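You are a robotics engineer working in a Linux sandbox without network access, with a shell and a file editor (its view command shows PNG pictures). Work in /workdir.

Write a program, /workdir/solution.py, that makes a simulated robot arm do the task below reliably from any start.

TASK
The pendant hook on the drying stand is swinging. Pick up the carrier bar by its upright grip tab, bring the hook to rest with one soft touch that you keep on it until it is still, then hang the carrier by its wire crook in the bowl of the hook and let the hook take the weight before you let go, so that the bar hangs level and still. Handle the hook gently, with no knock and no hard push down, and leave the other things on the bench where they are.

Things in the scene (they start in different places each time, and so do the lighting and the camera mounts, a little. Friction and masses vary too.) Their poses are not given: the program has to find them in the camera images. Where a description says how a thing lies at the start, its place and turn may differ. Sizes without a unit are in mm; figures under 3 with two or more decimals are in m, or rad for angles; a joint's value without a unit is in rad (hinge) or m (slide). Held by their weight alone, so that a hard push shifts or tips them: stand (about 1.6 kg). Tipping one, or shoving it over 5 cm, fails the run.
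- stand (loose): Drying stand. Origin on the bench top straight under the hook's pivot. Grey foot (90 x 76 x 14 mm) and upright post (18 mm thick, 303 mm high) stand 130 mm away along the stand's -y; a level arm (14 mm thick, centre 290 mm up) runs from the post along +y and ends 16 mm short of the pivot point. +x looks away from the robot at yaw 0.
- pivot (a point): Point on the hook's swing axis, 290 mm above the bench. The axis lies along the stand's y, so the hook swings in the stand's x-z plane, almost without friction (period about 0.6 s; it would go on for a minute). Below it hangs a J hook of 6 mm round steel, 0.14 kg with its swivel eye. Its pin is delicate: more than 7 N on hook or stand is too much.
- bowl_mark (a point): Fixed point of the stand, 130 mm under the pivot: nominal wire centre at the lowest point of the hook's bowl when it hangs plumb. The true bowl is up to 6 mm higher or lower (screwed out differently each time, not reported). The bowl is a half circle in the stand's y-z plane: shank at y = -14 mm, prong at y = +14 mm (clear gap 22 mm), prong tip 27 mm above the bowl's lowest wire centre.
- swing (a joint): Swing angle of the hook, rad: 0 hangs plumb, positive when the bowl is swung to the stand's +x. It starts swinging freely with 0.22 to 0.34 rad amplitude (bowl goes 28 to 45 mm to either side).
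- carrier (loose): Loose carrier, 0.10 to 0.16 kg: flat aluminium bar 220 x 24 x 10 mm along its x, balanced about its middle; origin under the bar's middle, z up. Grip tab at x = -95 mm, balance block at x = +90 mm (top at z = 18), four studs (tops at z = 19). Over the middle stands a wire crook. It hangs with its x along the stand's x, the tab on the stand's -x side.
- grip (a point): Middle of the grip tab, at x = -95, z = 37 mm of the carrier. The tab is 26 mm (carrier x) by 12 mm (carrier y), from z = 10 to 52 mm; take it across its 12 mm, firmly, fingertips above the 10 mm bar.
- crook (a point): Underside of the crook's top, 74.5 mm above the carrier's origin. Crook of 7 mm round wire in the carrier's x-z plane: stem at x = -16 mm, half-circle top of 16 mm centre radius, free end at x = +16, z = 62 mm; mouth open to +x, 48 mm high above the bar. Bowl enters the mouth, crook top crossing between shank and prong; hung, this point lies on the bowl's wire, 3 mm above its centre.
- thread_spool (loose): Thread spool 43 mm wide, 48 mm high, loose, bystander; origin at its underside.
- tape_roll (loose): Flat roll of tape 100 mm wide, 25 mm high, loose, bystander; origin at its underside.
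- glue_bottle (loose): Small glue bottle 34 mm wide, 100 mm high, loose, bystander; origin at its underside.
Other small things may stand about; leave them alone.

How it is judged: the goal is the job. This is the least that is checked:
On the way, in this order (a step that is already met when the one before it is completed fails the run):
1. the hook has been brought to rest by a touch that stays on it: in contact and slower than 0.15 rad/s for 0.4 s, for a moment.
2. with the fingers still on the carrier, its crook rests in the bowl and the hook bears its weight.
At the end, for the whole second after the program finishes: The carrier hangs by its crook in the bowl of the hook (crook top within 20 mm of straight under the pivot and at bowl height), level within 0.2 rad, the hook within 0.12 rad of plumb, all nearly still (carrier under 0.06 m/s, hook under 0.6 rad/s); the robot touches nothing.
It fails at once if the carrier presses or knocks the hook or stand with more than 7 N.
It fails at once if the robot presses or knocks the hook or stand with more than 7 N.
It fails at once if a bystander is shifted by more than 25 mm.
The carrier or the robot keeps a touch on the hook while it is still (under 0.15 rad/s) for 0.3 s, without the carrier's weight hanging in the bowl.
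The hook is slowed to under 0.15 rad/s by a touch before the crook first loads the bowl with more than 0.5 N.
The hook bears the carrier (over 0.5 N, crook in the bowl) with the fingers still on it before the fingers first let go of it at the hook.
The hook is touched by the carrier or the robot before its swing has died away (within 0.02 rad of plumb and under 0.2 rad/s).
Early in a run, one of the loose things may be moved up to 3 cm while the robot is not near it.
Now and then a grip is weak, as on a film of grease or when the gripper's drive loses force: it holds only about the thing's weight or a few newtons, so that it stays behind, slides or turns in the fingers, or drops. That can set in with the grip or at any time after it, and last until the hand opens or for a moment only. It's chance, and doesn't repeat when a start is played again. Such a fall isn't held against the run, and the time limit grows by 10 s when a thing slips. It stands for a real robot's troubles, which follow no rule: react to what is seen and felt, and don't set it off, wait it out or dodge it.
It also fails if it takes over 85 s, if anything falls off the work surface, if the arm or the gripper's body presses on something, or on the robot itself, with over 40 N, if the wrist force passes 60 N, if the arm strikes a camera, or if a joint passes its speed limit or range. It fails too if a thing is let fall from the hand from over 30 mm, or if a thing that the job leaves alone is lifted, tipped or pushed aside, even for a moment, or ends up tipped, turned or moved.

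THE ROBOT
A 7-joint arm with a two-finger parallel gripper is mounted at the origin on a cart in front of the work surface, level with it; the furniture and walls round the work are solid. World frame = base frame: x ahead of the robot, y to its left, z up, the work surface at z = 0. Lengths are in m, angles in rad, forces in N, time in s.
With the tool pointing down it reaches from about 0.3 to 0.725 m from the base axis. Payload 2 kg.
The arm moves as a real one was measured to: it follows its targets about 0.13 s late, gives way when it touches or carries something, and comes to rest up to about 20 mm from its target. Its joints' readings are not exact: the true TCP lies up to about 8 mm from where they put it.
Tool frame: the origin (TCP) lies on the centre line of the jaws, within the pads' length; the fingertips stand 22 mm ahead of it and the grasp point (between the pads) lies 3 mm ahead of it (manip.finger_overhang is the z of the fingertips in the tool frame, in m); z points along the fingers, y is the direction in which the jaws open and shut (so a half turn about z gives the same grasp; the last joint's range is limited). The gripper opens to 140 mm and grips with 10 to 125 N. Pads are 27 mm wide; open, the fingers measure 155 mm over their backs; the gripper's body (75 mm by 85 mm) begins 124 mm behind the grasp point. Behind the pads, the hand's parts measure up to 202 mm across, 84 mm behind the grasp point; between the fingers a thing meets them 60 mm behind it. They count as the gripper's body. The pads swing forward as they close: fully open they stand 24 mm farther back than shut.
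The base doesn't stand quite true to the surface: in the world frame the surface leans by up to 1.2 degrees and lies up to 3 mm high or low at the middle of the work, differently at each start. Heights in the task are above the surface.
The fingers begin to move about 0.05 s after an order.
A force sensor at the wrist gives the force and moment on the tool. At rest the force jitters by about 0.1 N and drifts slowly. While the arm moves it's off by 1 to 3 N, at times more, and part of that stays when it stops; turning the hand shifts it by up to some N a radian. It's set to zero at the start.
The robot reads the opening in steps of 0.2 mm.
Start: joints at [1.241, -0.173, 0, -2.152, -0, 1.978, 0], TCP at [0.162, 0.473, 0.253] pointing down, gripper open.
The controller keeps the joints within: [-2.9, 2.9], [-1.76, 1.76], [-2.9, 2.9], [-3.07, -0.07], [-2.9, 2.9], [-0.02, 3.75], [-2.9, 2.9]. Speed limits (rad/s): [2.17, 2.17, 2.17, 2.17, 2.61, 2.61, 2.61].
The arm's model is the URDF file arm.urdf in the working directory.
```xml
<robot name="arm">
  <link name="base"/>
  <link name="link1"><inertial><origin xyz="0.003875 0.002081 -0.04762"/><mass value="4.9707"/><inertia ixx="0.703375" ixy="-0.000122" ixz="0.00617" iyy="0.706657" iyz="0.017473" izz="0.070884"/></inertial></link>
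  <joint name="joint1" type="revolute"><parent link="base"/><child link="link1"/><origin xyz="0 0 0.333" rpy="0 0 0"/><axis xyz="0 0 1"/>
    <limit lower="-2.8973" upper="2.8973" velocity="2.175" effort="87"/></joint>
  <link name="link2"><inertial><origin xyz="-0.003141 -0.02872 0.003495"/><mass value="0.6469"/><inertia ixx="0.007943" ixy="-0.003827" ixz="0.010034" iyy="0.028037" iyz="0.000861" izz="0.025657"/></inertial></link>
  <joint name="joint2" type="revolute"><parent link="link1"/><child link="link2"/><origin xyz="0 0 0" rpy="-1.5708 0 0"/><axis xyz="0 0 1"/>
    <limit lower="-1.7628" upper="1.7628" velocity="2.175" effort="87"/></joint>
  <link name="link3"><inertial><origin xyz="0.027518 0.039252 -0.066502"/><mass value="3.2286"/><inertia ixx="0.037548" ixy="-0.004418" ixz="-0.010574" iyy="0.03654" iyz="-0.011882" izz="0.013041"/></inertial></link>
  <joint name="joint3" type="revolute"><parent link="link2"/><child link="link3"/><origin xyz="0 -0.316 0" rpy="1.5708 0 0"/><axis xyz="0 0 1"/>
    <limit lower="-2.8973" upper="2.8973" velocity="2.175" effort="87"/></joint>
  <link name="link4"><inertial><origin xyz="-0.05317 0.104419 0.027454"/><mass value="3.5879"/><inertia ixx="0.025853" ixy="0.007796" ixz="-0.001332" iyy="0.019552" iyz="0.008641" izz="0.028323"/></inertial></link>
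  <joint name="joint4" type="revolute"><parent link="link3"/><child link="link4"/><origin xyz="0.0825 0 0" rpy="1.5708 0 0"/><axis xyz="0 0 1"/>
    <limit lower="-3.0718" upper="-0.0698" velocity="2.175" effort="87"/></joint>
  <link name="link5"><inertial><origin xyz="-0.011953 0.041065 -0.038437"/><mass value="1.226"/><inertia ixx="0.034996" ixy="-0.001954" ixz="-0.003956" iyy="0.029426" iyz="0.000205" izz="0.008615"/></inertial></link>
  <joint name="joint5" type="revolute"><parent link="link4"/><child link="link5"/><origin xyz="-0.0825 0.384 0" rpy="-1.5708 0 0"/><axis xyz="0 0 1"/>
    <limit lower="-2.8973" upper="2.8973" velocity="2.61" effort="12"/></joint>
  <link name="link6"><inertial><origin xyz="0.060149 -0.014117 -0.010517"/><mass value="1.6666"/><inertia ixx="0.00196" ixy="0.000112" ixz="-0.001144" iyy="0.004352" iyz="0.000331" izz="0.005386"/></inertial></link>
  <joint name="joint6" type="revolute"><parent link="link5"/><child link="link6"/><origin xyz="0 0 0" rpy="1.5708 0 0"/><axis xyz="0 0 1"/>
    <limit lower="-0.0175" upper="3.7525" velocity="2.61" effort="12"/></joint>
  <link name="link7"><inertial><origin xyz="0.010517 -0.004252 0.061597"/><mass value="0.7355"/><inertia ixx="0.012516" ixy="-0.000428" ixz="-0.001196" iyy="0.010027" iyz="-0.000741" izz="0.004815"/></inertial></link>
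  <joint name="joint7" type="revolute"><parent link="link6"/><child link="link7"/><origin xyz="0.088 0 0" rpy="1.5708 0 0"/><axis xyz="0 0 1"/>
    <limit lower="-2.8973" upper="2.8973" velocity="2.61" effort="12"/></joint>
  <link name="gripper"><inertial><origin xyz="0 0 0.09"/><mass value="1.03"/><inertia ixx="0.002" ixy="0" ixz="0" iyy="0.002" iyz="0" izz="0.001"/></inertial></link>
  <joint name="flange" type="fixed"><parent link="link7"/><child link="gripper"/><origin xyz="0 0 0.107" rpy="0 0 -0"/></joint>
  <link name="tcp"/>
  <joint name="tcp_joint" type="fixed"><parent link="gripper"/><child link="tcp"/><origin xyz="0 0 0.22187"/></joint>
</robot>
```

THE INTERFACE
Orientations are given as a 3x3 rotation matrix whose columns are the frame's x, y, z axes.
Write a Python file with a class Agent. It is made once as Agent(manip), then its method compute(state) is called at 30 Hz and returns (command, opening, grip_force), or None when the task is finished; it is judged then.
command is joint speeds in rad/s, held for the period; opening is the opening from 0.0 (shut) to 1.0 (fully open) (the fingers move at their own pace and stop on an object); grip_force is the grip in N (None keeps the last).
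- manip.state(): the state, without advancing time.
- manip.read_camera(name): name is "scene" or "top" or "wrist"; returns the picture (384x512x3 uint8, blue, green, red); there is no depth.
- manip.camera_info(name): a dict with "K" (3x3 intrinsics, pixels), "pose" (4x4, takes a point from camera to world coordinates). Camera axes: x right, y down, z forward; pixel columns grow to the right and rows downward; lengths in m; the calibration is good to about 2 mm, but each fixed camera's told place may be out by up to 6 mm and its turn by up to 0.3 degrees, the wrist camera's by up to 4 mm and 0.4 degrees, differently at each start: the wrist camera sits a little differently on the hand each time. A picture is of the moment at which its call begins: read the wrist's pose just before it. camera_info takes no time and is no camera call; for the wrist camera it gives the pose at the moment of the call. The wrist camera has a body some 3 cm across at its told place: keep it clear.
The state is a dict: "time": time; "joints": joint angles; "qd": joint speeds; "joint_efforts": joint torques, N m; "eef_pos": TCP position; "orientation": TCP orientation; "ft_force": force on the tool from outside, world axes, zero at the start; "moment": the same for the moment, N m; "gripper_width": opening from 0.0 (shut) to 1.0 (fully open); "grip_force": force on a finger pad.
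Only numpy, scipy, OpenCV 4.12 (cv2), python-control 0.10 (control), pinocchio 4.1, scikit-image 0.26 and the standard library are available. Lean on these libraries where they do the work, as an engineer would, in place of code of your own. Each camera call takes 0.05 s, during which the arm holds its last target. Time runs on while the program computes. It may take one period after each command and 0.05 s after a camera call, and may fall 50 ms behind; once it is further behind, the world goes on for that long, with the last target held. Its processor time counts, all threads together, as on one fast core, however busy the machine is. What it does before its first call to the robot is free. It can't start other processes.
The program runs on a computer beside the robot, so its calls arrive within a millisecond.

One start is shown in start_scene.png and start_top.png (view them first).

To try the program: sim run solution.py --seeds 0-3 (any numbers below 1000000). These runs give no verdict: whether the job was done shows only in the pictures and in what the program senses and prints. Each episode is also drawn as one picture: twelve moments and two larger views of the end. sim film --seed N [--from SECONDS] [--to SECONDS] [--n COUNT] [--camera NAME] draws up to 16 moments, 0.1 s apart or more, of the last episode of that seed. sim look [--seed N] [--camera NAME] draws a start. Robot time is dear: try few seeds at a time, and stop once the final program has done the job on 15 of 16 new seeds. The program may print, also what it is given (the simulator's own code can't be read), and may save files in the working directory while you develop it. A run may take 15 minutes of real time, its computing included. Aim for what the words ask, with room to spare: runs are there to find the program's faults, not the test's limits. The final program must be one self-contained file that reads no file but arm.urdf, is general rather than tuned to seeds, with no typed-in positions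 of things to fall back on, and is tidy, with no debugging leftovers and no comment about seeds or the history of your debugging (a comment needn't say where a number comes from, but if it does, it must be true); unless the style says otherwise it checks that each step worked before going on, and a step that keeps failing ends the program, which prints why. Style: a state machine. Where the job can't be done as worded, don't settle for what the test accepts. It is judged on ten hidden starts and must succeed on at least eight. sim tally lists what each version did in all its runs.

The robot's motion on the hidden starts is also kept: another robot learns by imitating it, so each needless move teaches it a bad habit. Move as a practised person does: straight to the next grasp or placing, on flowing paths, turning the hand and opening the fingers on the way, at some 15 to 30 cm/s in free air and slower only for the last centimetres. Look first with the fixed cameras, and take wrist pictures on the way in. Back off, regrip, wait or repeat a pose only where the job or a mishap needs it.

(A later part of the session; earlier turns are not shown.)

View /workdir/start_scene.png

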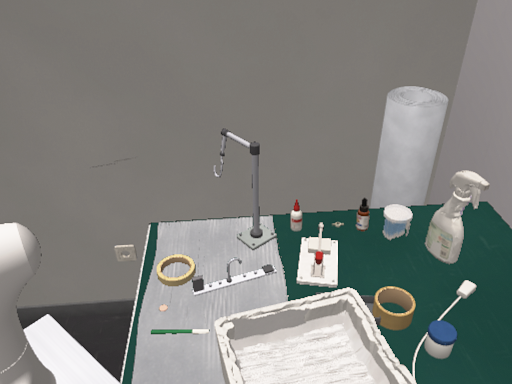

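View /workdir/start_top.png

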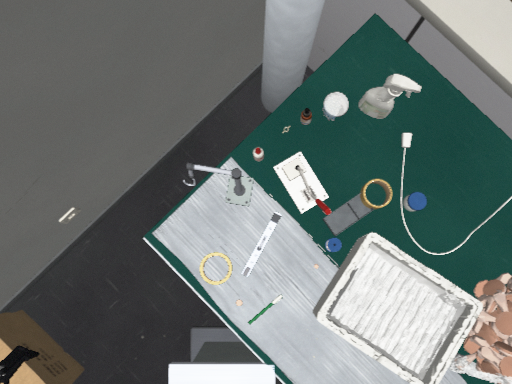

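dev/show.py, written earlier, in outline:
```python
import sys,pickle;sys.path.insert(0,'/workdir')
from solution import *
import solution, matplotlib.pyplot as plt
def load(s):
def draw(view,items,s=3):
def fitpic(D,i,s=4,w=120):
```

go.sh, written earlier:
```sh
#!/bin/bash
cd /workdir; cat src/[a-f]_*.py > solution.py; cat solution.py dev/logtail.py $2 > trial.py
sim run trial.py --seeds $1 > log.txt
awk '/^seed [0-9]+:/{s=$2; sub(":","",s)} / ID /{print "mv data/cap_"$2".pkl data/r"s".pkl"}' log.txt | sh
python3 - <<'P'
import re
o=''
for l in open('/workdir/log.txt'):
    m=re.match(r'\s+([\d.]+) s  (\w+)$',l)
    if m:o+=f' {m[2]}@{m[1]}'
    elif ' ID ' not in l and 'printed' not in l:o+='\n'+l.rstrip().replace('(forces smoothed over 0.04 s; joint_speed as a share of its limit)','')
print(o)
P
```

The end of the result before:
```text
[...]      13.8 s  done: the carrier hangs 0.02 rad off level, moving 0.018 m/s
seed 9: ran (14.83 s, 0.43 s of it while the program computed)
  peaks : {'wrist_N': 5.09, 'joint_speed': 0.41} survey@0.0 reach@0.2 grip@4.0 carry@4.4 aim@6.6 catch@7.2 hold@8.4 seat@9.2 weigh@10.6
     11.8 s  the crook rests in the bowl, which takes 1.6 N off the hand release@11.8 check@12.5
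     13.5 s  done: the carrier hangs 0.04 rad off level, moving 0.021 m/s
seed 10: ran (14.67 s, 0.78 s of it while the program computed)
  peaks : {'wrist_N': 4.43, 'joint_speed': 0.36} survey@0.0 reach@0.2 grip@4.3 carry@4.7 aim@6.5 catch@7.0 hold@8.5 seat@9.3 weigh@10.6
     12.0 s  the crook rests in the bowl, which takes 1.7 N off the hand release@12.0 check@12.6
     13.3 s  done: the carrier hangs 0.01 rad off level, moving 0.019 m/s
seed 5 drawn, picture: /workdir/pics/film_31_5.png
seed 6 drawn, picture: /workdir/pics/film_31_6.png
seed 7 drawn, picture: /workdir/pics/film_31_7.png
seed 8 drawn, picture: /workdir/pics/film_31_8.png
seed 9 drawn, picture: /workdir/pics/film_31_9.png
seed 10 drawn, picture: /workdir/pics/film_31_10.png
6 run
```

```bash
cd /workdir; python3 dev/show.py 7 | head -30; python3 - <<'E'
import sys;sys.path.insert(0,'dev')
from show import *
D=load(7);sheet(sum([fitpic(D,i) for i,f in enumerate(D['F']) if 1<f[0]<4 and f[1]!='STAND'],[]))
E
dev/go.sh 11,28,50,54,59
```

View /workdir/m.png

```text
0 0.03 STAND 2 [ 626.7   82.9    1.7 -159.9   -7.    15.9] 0.68
1 0.03 STAND 2 [ 637.7   85.6   -2.1 -179.6    6.3    8.1] 0.58
2 0.03 STAND 2 [ 625.1   83.5    1.3 -158.3   -5.6   15.9] 0.68
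3 0.03 STAND 2 [ 584.4 -173.    -1.5 2971.8    5.7  -14.6] 0.56
4 0.03 STAND 2 [ 637.2   81.6    0.5 -208.3   -5.    13.8] 0.56
5 0.03 STAND 2 [ 624.6   83.3    1.2 -159.1   -6.7   16.4] 0.68
6 0.03 CARRIER_RESTING 2 [ 528.6 -145.1   -2.4 -348.3   -0.3    1.5] 0.74
7 2.01 STAND 2 [ 624.2   83.2    1.4 -156.6   -6.6   16.3] 0.68
8 2.01 CARRIER_RESTING 2 [ 528.6 -145.    -2.4 -348.7   -0.3    2.3] 0.74
9 2.61 STAND 2 [ 624.4   83.2    1.3 -158.    -6.6   16.3] 0.67
10 2.61 CARRIER_RESTING 2 [ 528.6 -145.    -2.4 -348.1   -0.3    2.3] 0.74
11 3.17 CARRIER_RESTING 1 [ 544.6 -134.9   -5.1 -352.9   -7.6    6.7] 0.25
12 3.17 CARRIER_RESTING 1 [ 509.4 -122.    -2.1 -350.7   -3.2    2.4] 0.22
13 3.17 CARRIER_RESTING 1 [ 513.4 -196.4   -3.  -369.4    0.3   -0.2] 0.07
14 3.17 CARRIER_RESTING 1 [ 550.6 -137.1  -16.4 -354.8   -1.5    8.6] 0.31
15 3.48 CARRIER_RESTING 1 [ 522.7 -144.2   -1.8 -328.1    0.4    9.6] 0.11
16 3.48 CARRIER_RESTING 1 [ 521.2 -129.1  -12.8 -697.9   -1.3   -0.2] 0.09
17 3.48 CARRIER_RESTING 1 [ 513.3  -81.1    7.7 -140.7   -2.4    3.3] 0.12
18 3.48 CARRIER_RESTING 1 [ 513.1 -140.8    5.6 -322.2    1.    13.1] 0.09
19 4.61 STAND 2 [ 625.1   83.1    1.3 -162.9   -6.6   16.6] 0.66
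20 4.61 CARRIER_RESTING 2 [ 515.8 -140.6   13.5 -349.3    9.9   -0.3] 0.35
21 4.61 CARRIER_RESTING 2 [ 551.6 -137.    -2.5 -351.1    0.2    2.8] 0.77
22 5.01 CARRIER_RESTING 1 [ 560.5 -141.1    1.1 -346.3  -17.5   13. ] 0.68
23 5.39 CARRIER_RESTING 1 [ 560.3 -141.3    1.3 -349.4  -28.3   17.3] 0.67
24 6.44 STAND 2 [ 623.9   83.3    1.2 -154.6   -6.    15.9] 0.62
25 6.44 CARRIER_RESTING 2 [ 551.8 -136.7   -2.6 -352.9   -6.1   17.4] 0.75
26 7.16 CARRIER 2 [ 93.4  -0.8 -44.3   4.6  29.2   0.6] 0.71
27 7.53 CARRIER 2 [ 93.1  -2.8 -44.1   9.4  34.8   0.4] 0.71
28 7.89 CARRIER 2 [ 93.1  -3.8 -44.5   9.7  32.3   0.7] 0.70
29 8.26 CARRIER 2 [ 92.3  -2.9 -45.8   2.   30.6  -0. ] 0.67

seed 11: ran (23.47 s, 1.0 s of it while the program computed)
  peaks : {'wrist_N': 7.03, 'joint_speed': 0.51} survey@0.0 reach@0.2 grip@4.4 set_down@4.8 withdraw@7.8 survey@8.5 reach@8.7 grip@10.4
    no firm grip on the tab: 20 mm, 71 N withdraw@10.7 survey@11.4 reach@11.6 grip@12.8 carry@13.2 aim@15.0 catch@15.7 hold@17.3 seat@18.1 weigh@19.5
     20.8 s  the crook rests in the bowl, which takes 1.7 N off the hand release@20.8 check@21.4
     22.1 s  done: the carrier hangs 0.06 rad off level, moving 0.020 m/s
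seed 28: ran (20.87 s, 0.81 s of it while the program computed)
  peaks : {'wrist_N': 5.41, 'joint_speed': 0.72} survey@0.0 reach@0.2 grip@4.1 set_down@4.5 withdraw@7.5 survey@8.2 reach@8.4 grip@10.7 carry@11.1 aim@12.2 catch@13.0 hold@14.6 seat@15.4 weigh@16.8
     18.2 s  the crook rests in the bowl, which takes 1.7 N off the hand release@18.2 check@18.8
     19.5 s  done: the carrier hangs 0.01 rad off level, moving 0.015 m/s
seed 50: ran (13.34 s, 0.54 s of it while the program computed)
  peaks : {'wrist_N': 3.36, 'joint_speed': 0.46} survey@0.0 reach@0.2 grip@3.9 carry@4.3 aim@5.4 catch@6.2 hold@7.3 seat@8.2 weigh@9.5
     10.7 s  the crook rests in the bowl, which takes 1.3 N off the hand release@10.7 check@11.3
     12.0 s  done: the carrier hangs 0.04 rad off level, moving 0.018 m/s
seed 54: ran (23.56 s, 0.89 s of it while the program computed)
  peaks : {'wrist_N': 3.65, 'joint_speed': 0.81} survey@0.0 reach@0.2 reach@2.2 grip@4.9 set_down@5.3 withdraw@8.4 survey@9.1 reach@9.2 grip@11.3 carry@11.8 aim@15.1 catch@15.4 hold@17.3 seat@18.2 weigh@19.5
     20.9 s  the crook rests in the bowl, which takes 1.7 N off the hand release@20.9 check@21.5
     22.2 s  done: the carrier hangs 0.02 rad off level, moving 0.020 m/s
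seed 59: ran (15.54 s, 0.44 s of it while the program computed)
  peaks : {'wrist_N': 4.08, 'joint_speed': 0.43} survey@0.0 reach@0.2 grip@4.2 carry@4.6 aim@7.2 catch@8.0 hold@9.5 seat@10.4 weigh@11.7
     12.9 s  the crook rests in the bowl, which takes 1.5 N off the hand release@12.9 check@13.5
     14.2 s  done: the carrier hangs 0.00 rad off level, moving 0.017 m/s
seed 11 drawn, picture: /workdir/pics/film_36_11.png
seed 28 drawn, picture: /workdir/pics/film_36_28.png
seed 50 drawn, picture: /workdir/pics/film_36_50.png
seed 54 drawn, picture: /workdir/pics/film_36_54.png
seed 59 drawn, picture: /workdir/pics/film_36_59.png
5 run
```

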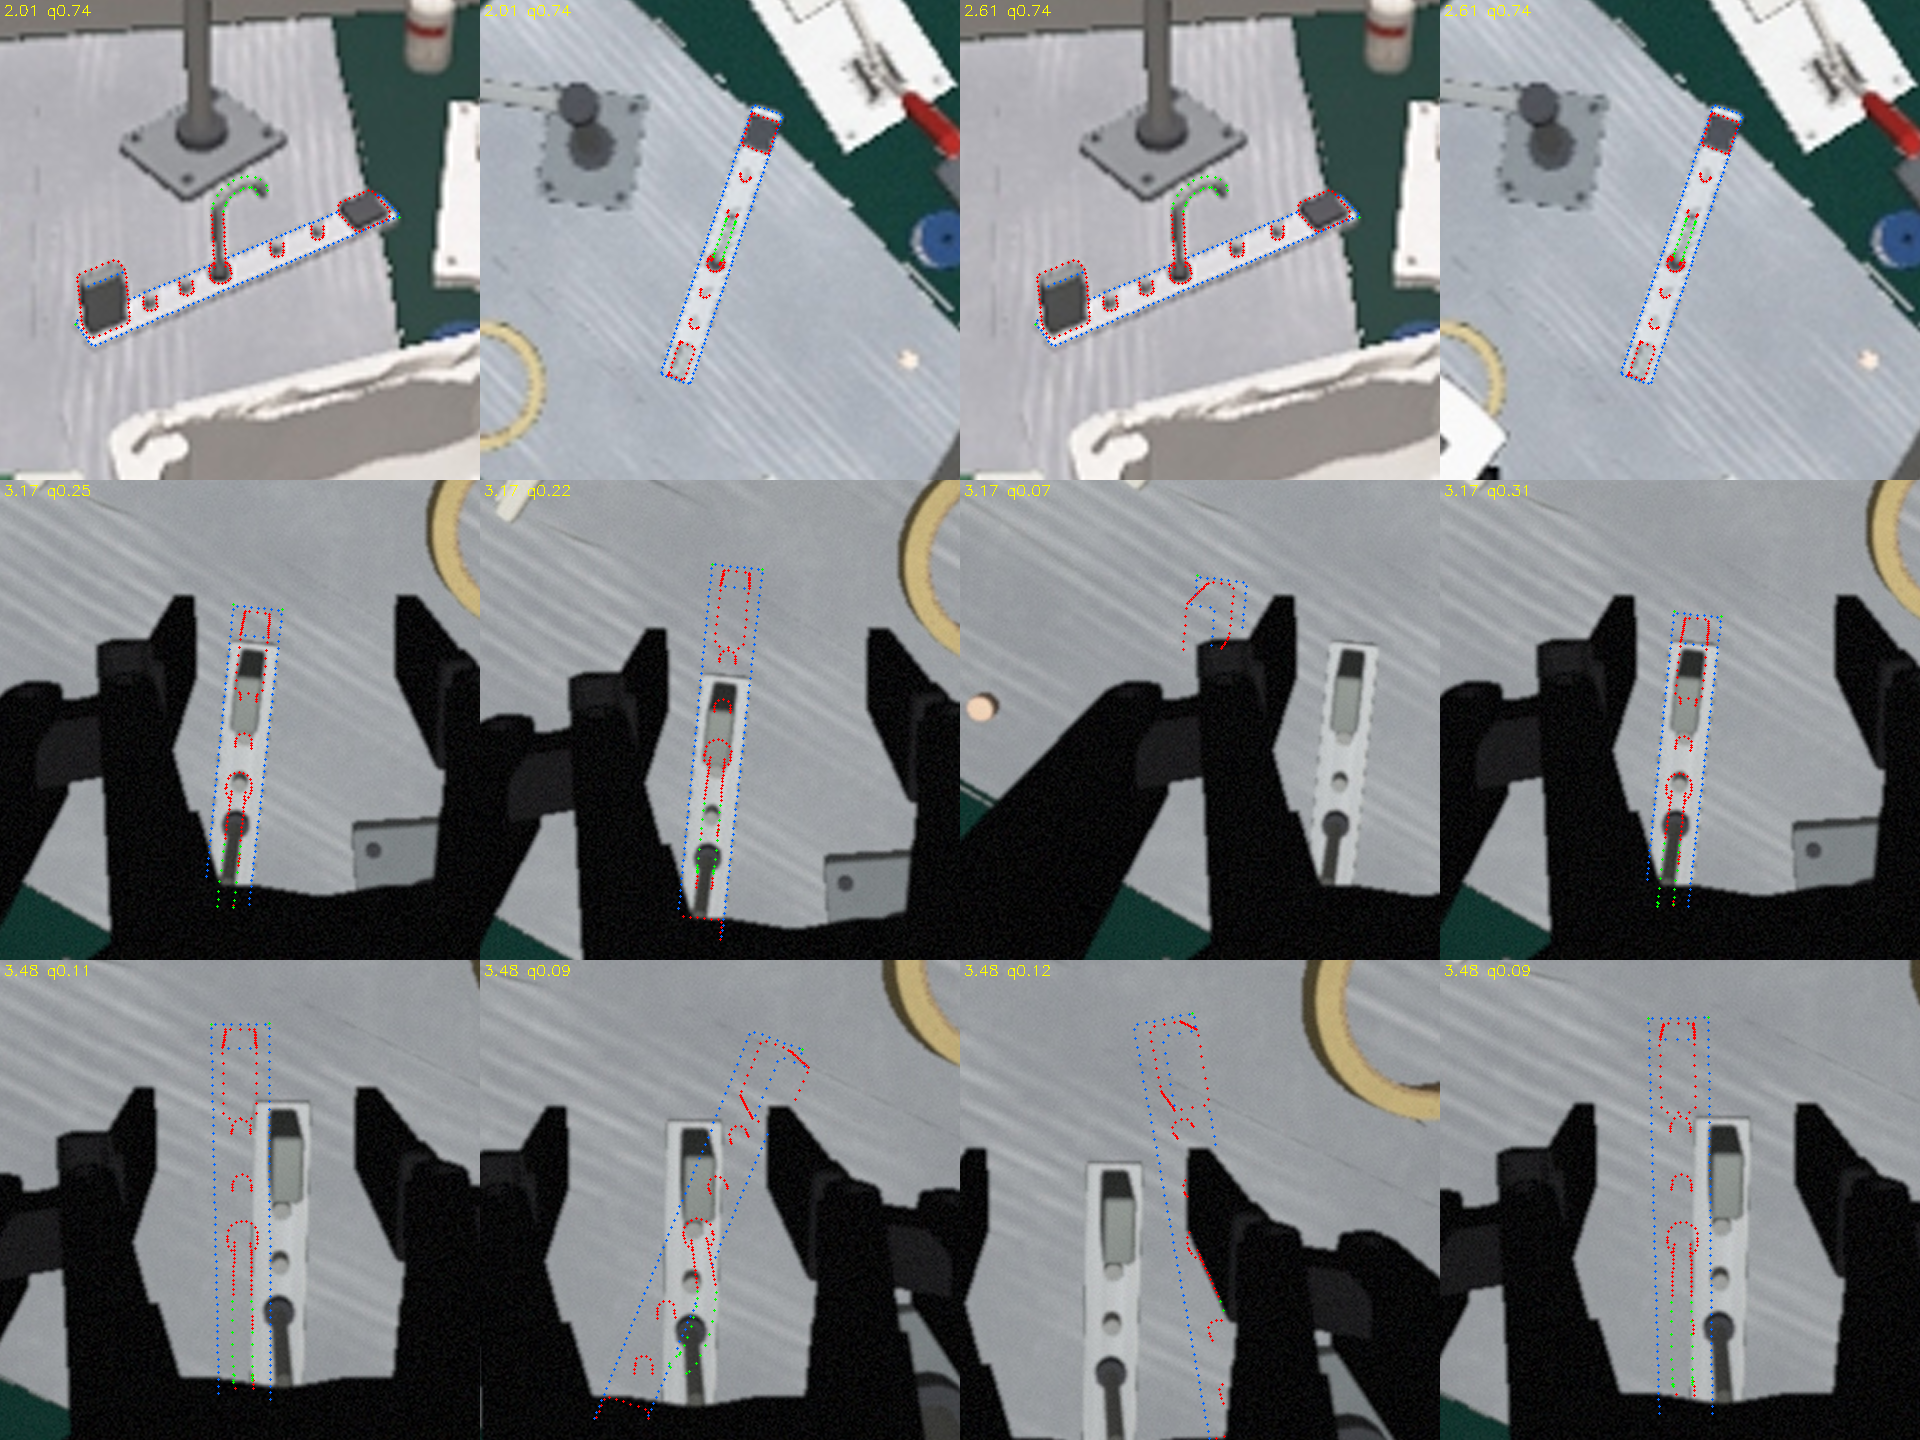

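```bash
cd /workdir; python3 - <<'E'
import sys;sys.path.insert(0,'dev')
from show import *
D=load(11)
for l in D['L']:
    if 10.2<l['time']<10.95:print(round(l['time'],2),round(l['gripper_width']*140,1),round(l['grip_force']),l['ft_force'],l['eef_pos']*1e3)
for s in (11,54,28):
  D=load(s)
  for f in D['F']:
    if f[1]=='CARRIER_RESTING':print(s,round(f[0],2),len(f[5]),to_vector(f[3])*1e3,round(f[4],2))
E
python3 dev/show.py 54 >/dev/null
```

View /workdir/pics/film_36_54.png

View /workdir/pics/film_36_11.png

View /workdir/p.png

```text
10.22 38.0 0 [-0.8  2.1 -0.8] [577.4 119.5  21. ]
10.26 38.0 0 [-0.6  2.4 -0.5] [577.4 119.5  20. ]
10.29 38.0 0 [-0.8  2.  -0.4] [577.4 119.4  19.4]
10.32 38.0 0 [-1.   2.4 -0.3] [577.4 119.4  19.2]
10.36 38.0 0 [-1.   2.2  0.3] [577.4 119.4  19.1]
10.39 38.0 0 [-0.7  2.4 -0. ] [577.5 119.4  19.2]
10.43 35.7 0 [-0.8  2.3 -0.1] [577.5 119.4  19.2]
10.46 28.0 0 [-0.9  2.5  0.1] [577.5 119.5  19.2]
10.49 20.9 48 [-5.   1.6  5.8] [577.7 119.5  19.5]
10.53 19.6 71 [ 0.5  3.  -0.7] [578.3 119.7  20.2]
10.56 19.6 71 [-0.4  2.4 -0.8] [578.5 119.7  20.3]
10.59 19.6 71 [-1.   2.3 -0.9] [578.3 119.7  20.1]
10.62 22.0 35 [-0.9  2.1 -0.7] [578.2 119.7  19.8]
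10.66 29.5 0 [-1.   2.4 -0.2] [578.  119.7  19.5]
10.69 37.7 0 [-1.   2.5 -0.4] [578.  119.7  19.4]
10.72 46.0 0 [-0.9  2.2 -0.7] [578.  119.7  19.5]
10.76 54.3 0 [-1.1  2.3 -1.2] [578.1 119.7  20. ]
10.79 61.0 0 [-1.4  2.3 -1.6] [578.2 119.8  21.3]
10.82 61.9 0 [-1.5  2.4 -1.2] [578.2 119.8  23.4]
10.86 61.9 0 [-1.2  2.  -2. ] [578.1 119.9  26.5]
10.89 61.9 0 [-1.7  2.2 -2.2] [577.9 119.9  30.5]
10.93 61.9 0 [-1.3  2.2 -2. ] [577.6 120.   35.5]
11 0.03 2 [ 626.4  -61.6   -3.5 -729.4   -4.1    3.1] 0.72
11 1.89 2 [ 626.5  -61.6   -3.5 -729.7   -6.     6.5] 0.72
11 2.56 2 [ 626.5  -61.7   -3.5 -730.2   -6.1    6.3] 0.72
11 3.23 1 [ 621.1  -62.6   -3.1 -683.1   -4.7    2.9] 0.1
11 3.23 1 [ 662.4  -97.6   -3.5 -589.4    0.     0. ] 0.0
11 3.23 1 [ 638.4  -93.6   -3.5 -729.4    0.     0. ] 0.0
11 3.23 1 [ 621.1  -62.6   -3.1 -683.1   -4.7    2.9] 0.0
11 3.67 1 [ 632.9  -71.1  -14.1 -741.   -23.1    5.3] 0.42
11 3.67 1 [ 579.1  -22.2   -8.3 -717.8    5.3    5.5] 0.18
11 3.67 1 [ 572.8  -52.3   -0.5 -511.6   -4.6   -1.9] 0.12
11 3.67 1 [ 633.3  -71.8  -10.6 -743.3  -33.7    2.9] 0.46
11 4.69 2 [ 633.2  -56.5   -8.6 -747.8  -25.     2. ] 0.78
11 8.53 2 [ 643.4   51.3  -10.3 -763.8  -23.7    0.7] 0.75
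11 8.76 1 [ 648.7   55.2  -18.8 -744.2  -31.8    9. ] 0.47
11 8.76 1 [ 649.8   53.4   -7.9 -746.   -17.1    8. ] 0.45
11 8.76 1 [ 627.4   92.4  -13.1 -778.5   -0.9   18.8] 0.12
11 8.76 1 [ 648.7   55.3  -19.4 -744.2  -34.    11.7] 0.55
11 9.54 1 [ 648.7   57.   -22.3 -746.6  -30.4   17.7] 0.28
11 9.54 1 [ 612.3   69.1  -11.4 -748.    -0.3  -12.9] 0.17
11 9.54 1 [ 638.4   75.   -20.9 -399.    -3.3    0. ] 0.09
11 9.54 1 [ 648.7   57.1  -23.4 -747.1  -26.6   19.7] 0.28
11 11.43 2 [ 641.6   48.8   -7.3 -759.8  -25.6   11.2] 0.7
11 11.65 1 [ 654.3   53.9   -5.  -740.7  -35.6   15.1] 0.63
11 11.97 1 [ 654.5   53.7   -6.1 -743.   -38.6   14.6] 0.63
11 13.05 2 [ 644.7   51.3   -7.6 -760.8  -25.    17. ] 0.66
54 0.03 2 [ 571.   -68.9   -3.1 -976.4    7.3   -2.6] 0.7
54 1.8 2 [ 557.6  -73.4   -3.8 -979.9    6.3   -6.5] 0.35
54 1.8 2 [ 571.2  -93.6   -3.4 -978.4    3.5   -1.1] 0.72
54 3.17 2 [ 571.2  -93.6   -3.4 -977.6    5.2   -2.1] 0.73
54 3.87 1 [ 571.2  -90.8   -2.  -973.2   11.3    1.8] 0.55
54 4.08 1 [ 571.9  -90.7   -2.  -971.2   11.4    3.3] 0.56
54 5.13 2 [ 570.5  -94.2   -3.6 -973.5   14.7    2.7] 0.71
54 9.1 2 [ 648.1   20.8   -2.3 -973.6   15.7    1.1] 0.72
54 9.32 1 [ 647.6   19.8    1.1 -969.7    9.4    4.9] 0.54
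54 10.43 1 [ 647.6   16.2    1.1 -973.5   -2.3    8.7] 0.49
54 10.43 1 [ 648.4   15.1   -3.2 -973.5    3.     7. ] 0.47
54 10.43 1 [ 628.1   22.7    6.4 -914.5    1.2    7.3] 0.13
54 10.43 1 [ 647.8   16.     1.  -973.5   -5.1    8.8] 0.5
54 11.62 2 [ 647.9   20.6   -2.6 -981.5    2.9    7.6] 0.72
28 0.03 2 [ 606.   -33.6   -1.6 -674.4   -4.4    3.9] 0.73
28 1.63 2 [ 606.   -33.5   -1.6 -675.4   -6.1    6.9] 0.73
28 2.33 2 [ 606.1  -33.5   -1.6 -675.6   -6.3    6.5] 0.73
28 3.07 1 [ 616.8  -42.2   -1.  -670.8  -12.8   14.2] 0.56
28 3.42 1 [ 616.2  -41.9    0.5 -670.4  -11.7   16.8] 0.53
28 3.42 1 [ 616.7  -42.    -9.1 -669.8    8.9   14.2] 0.44
28 3.42 1 [ 615.9  -41.8    0.6 -670.1  -10.7   13. ] 0.52
28 3.42 1 [ 616.1  -41.7    0.6 -670.5  -11.5   17.4] 0.53
28 4.4 2 [ 605.9  -34.2   -1.2 -668.    -5.3   18.9] 0.74
28 8.28 2 [ 507.4   15.8   -1.6 -662.6   -2.5   20.8] 0.74
28 8.52 1 [ 504.4   17.2   -2.4 -662.1   -2.8   20.5] 0.62
28 9.77 1 [ 505.1   12.4   -0.8 -667.   -19.3   18.2] 0.61
28 10.92 2 [ 507.2   15.6   -1.1 -662.2  -10.5   19.2] 0.75
```

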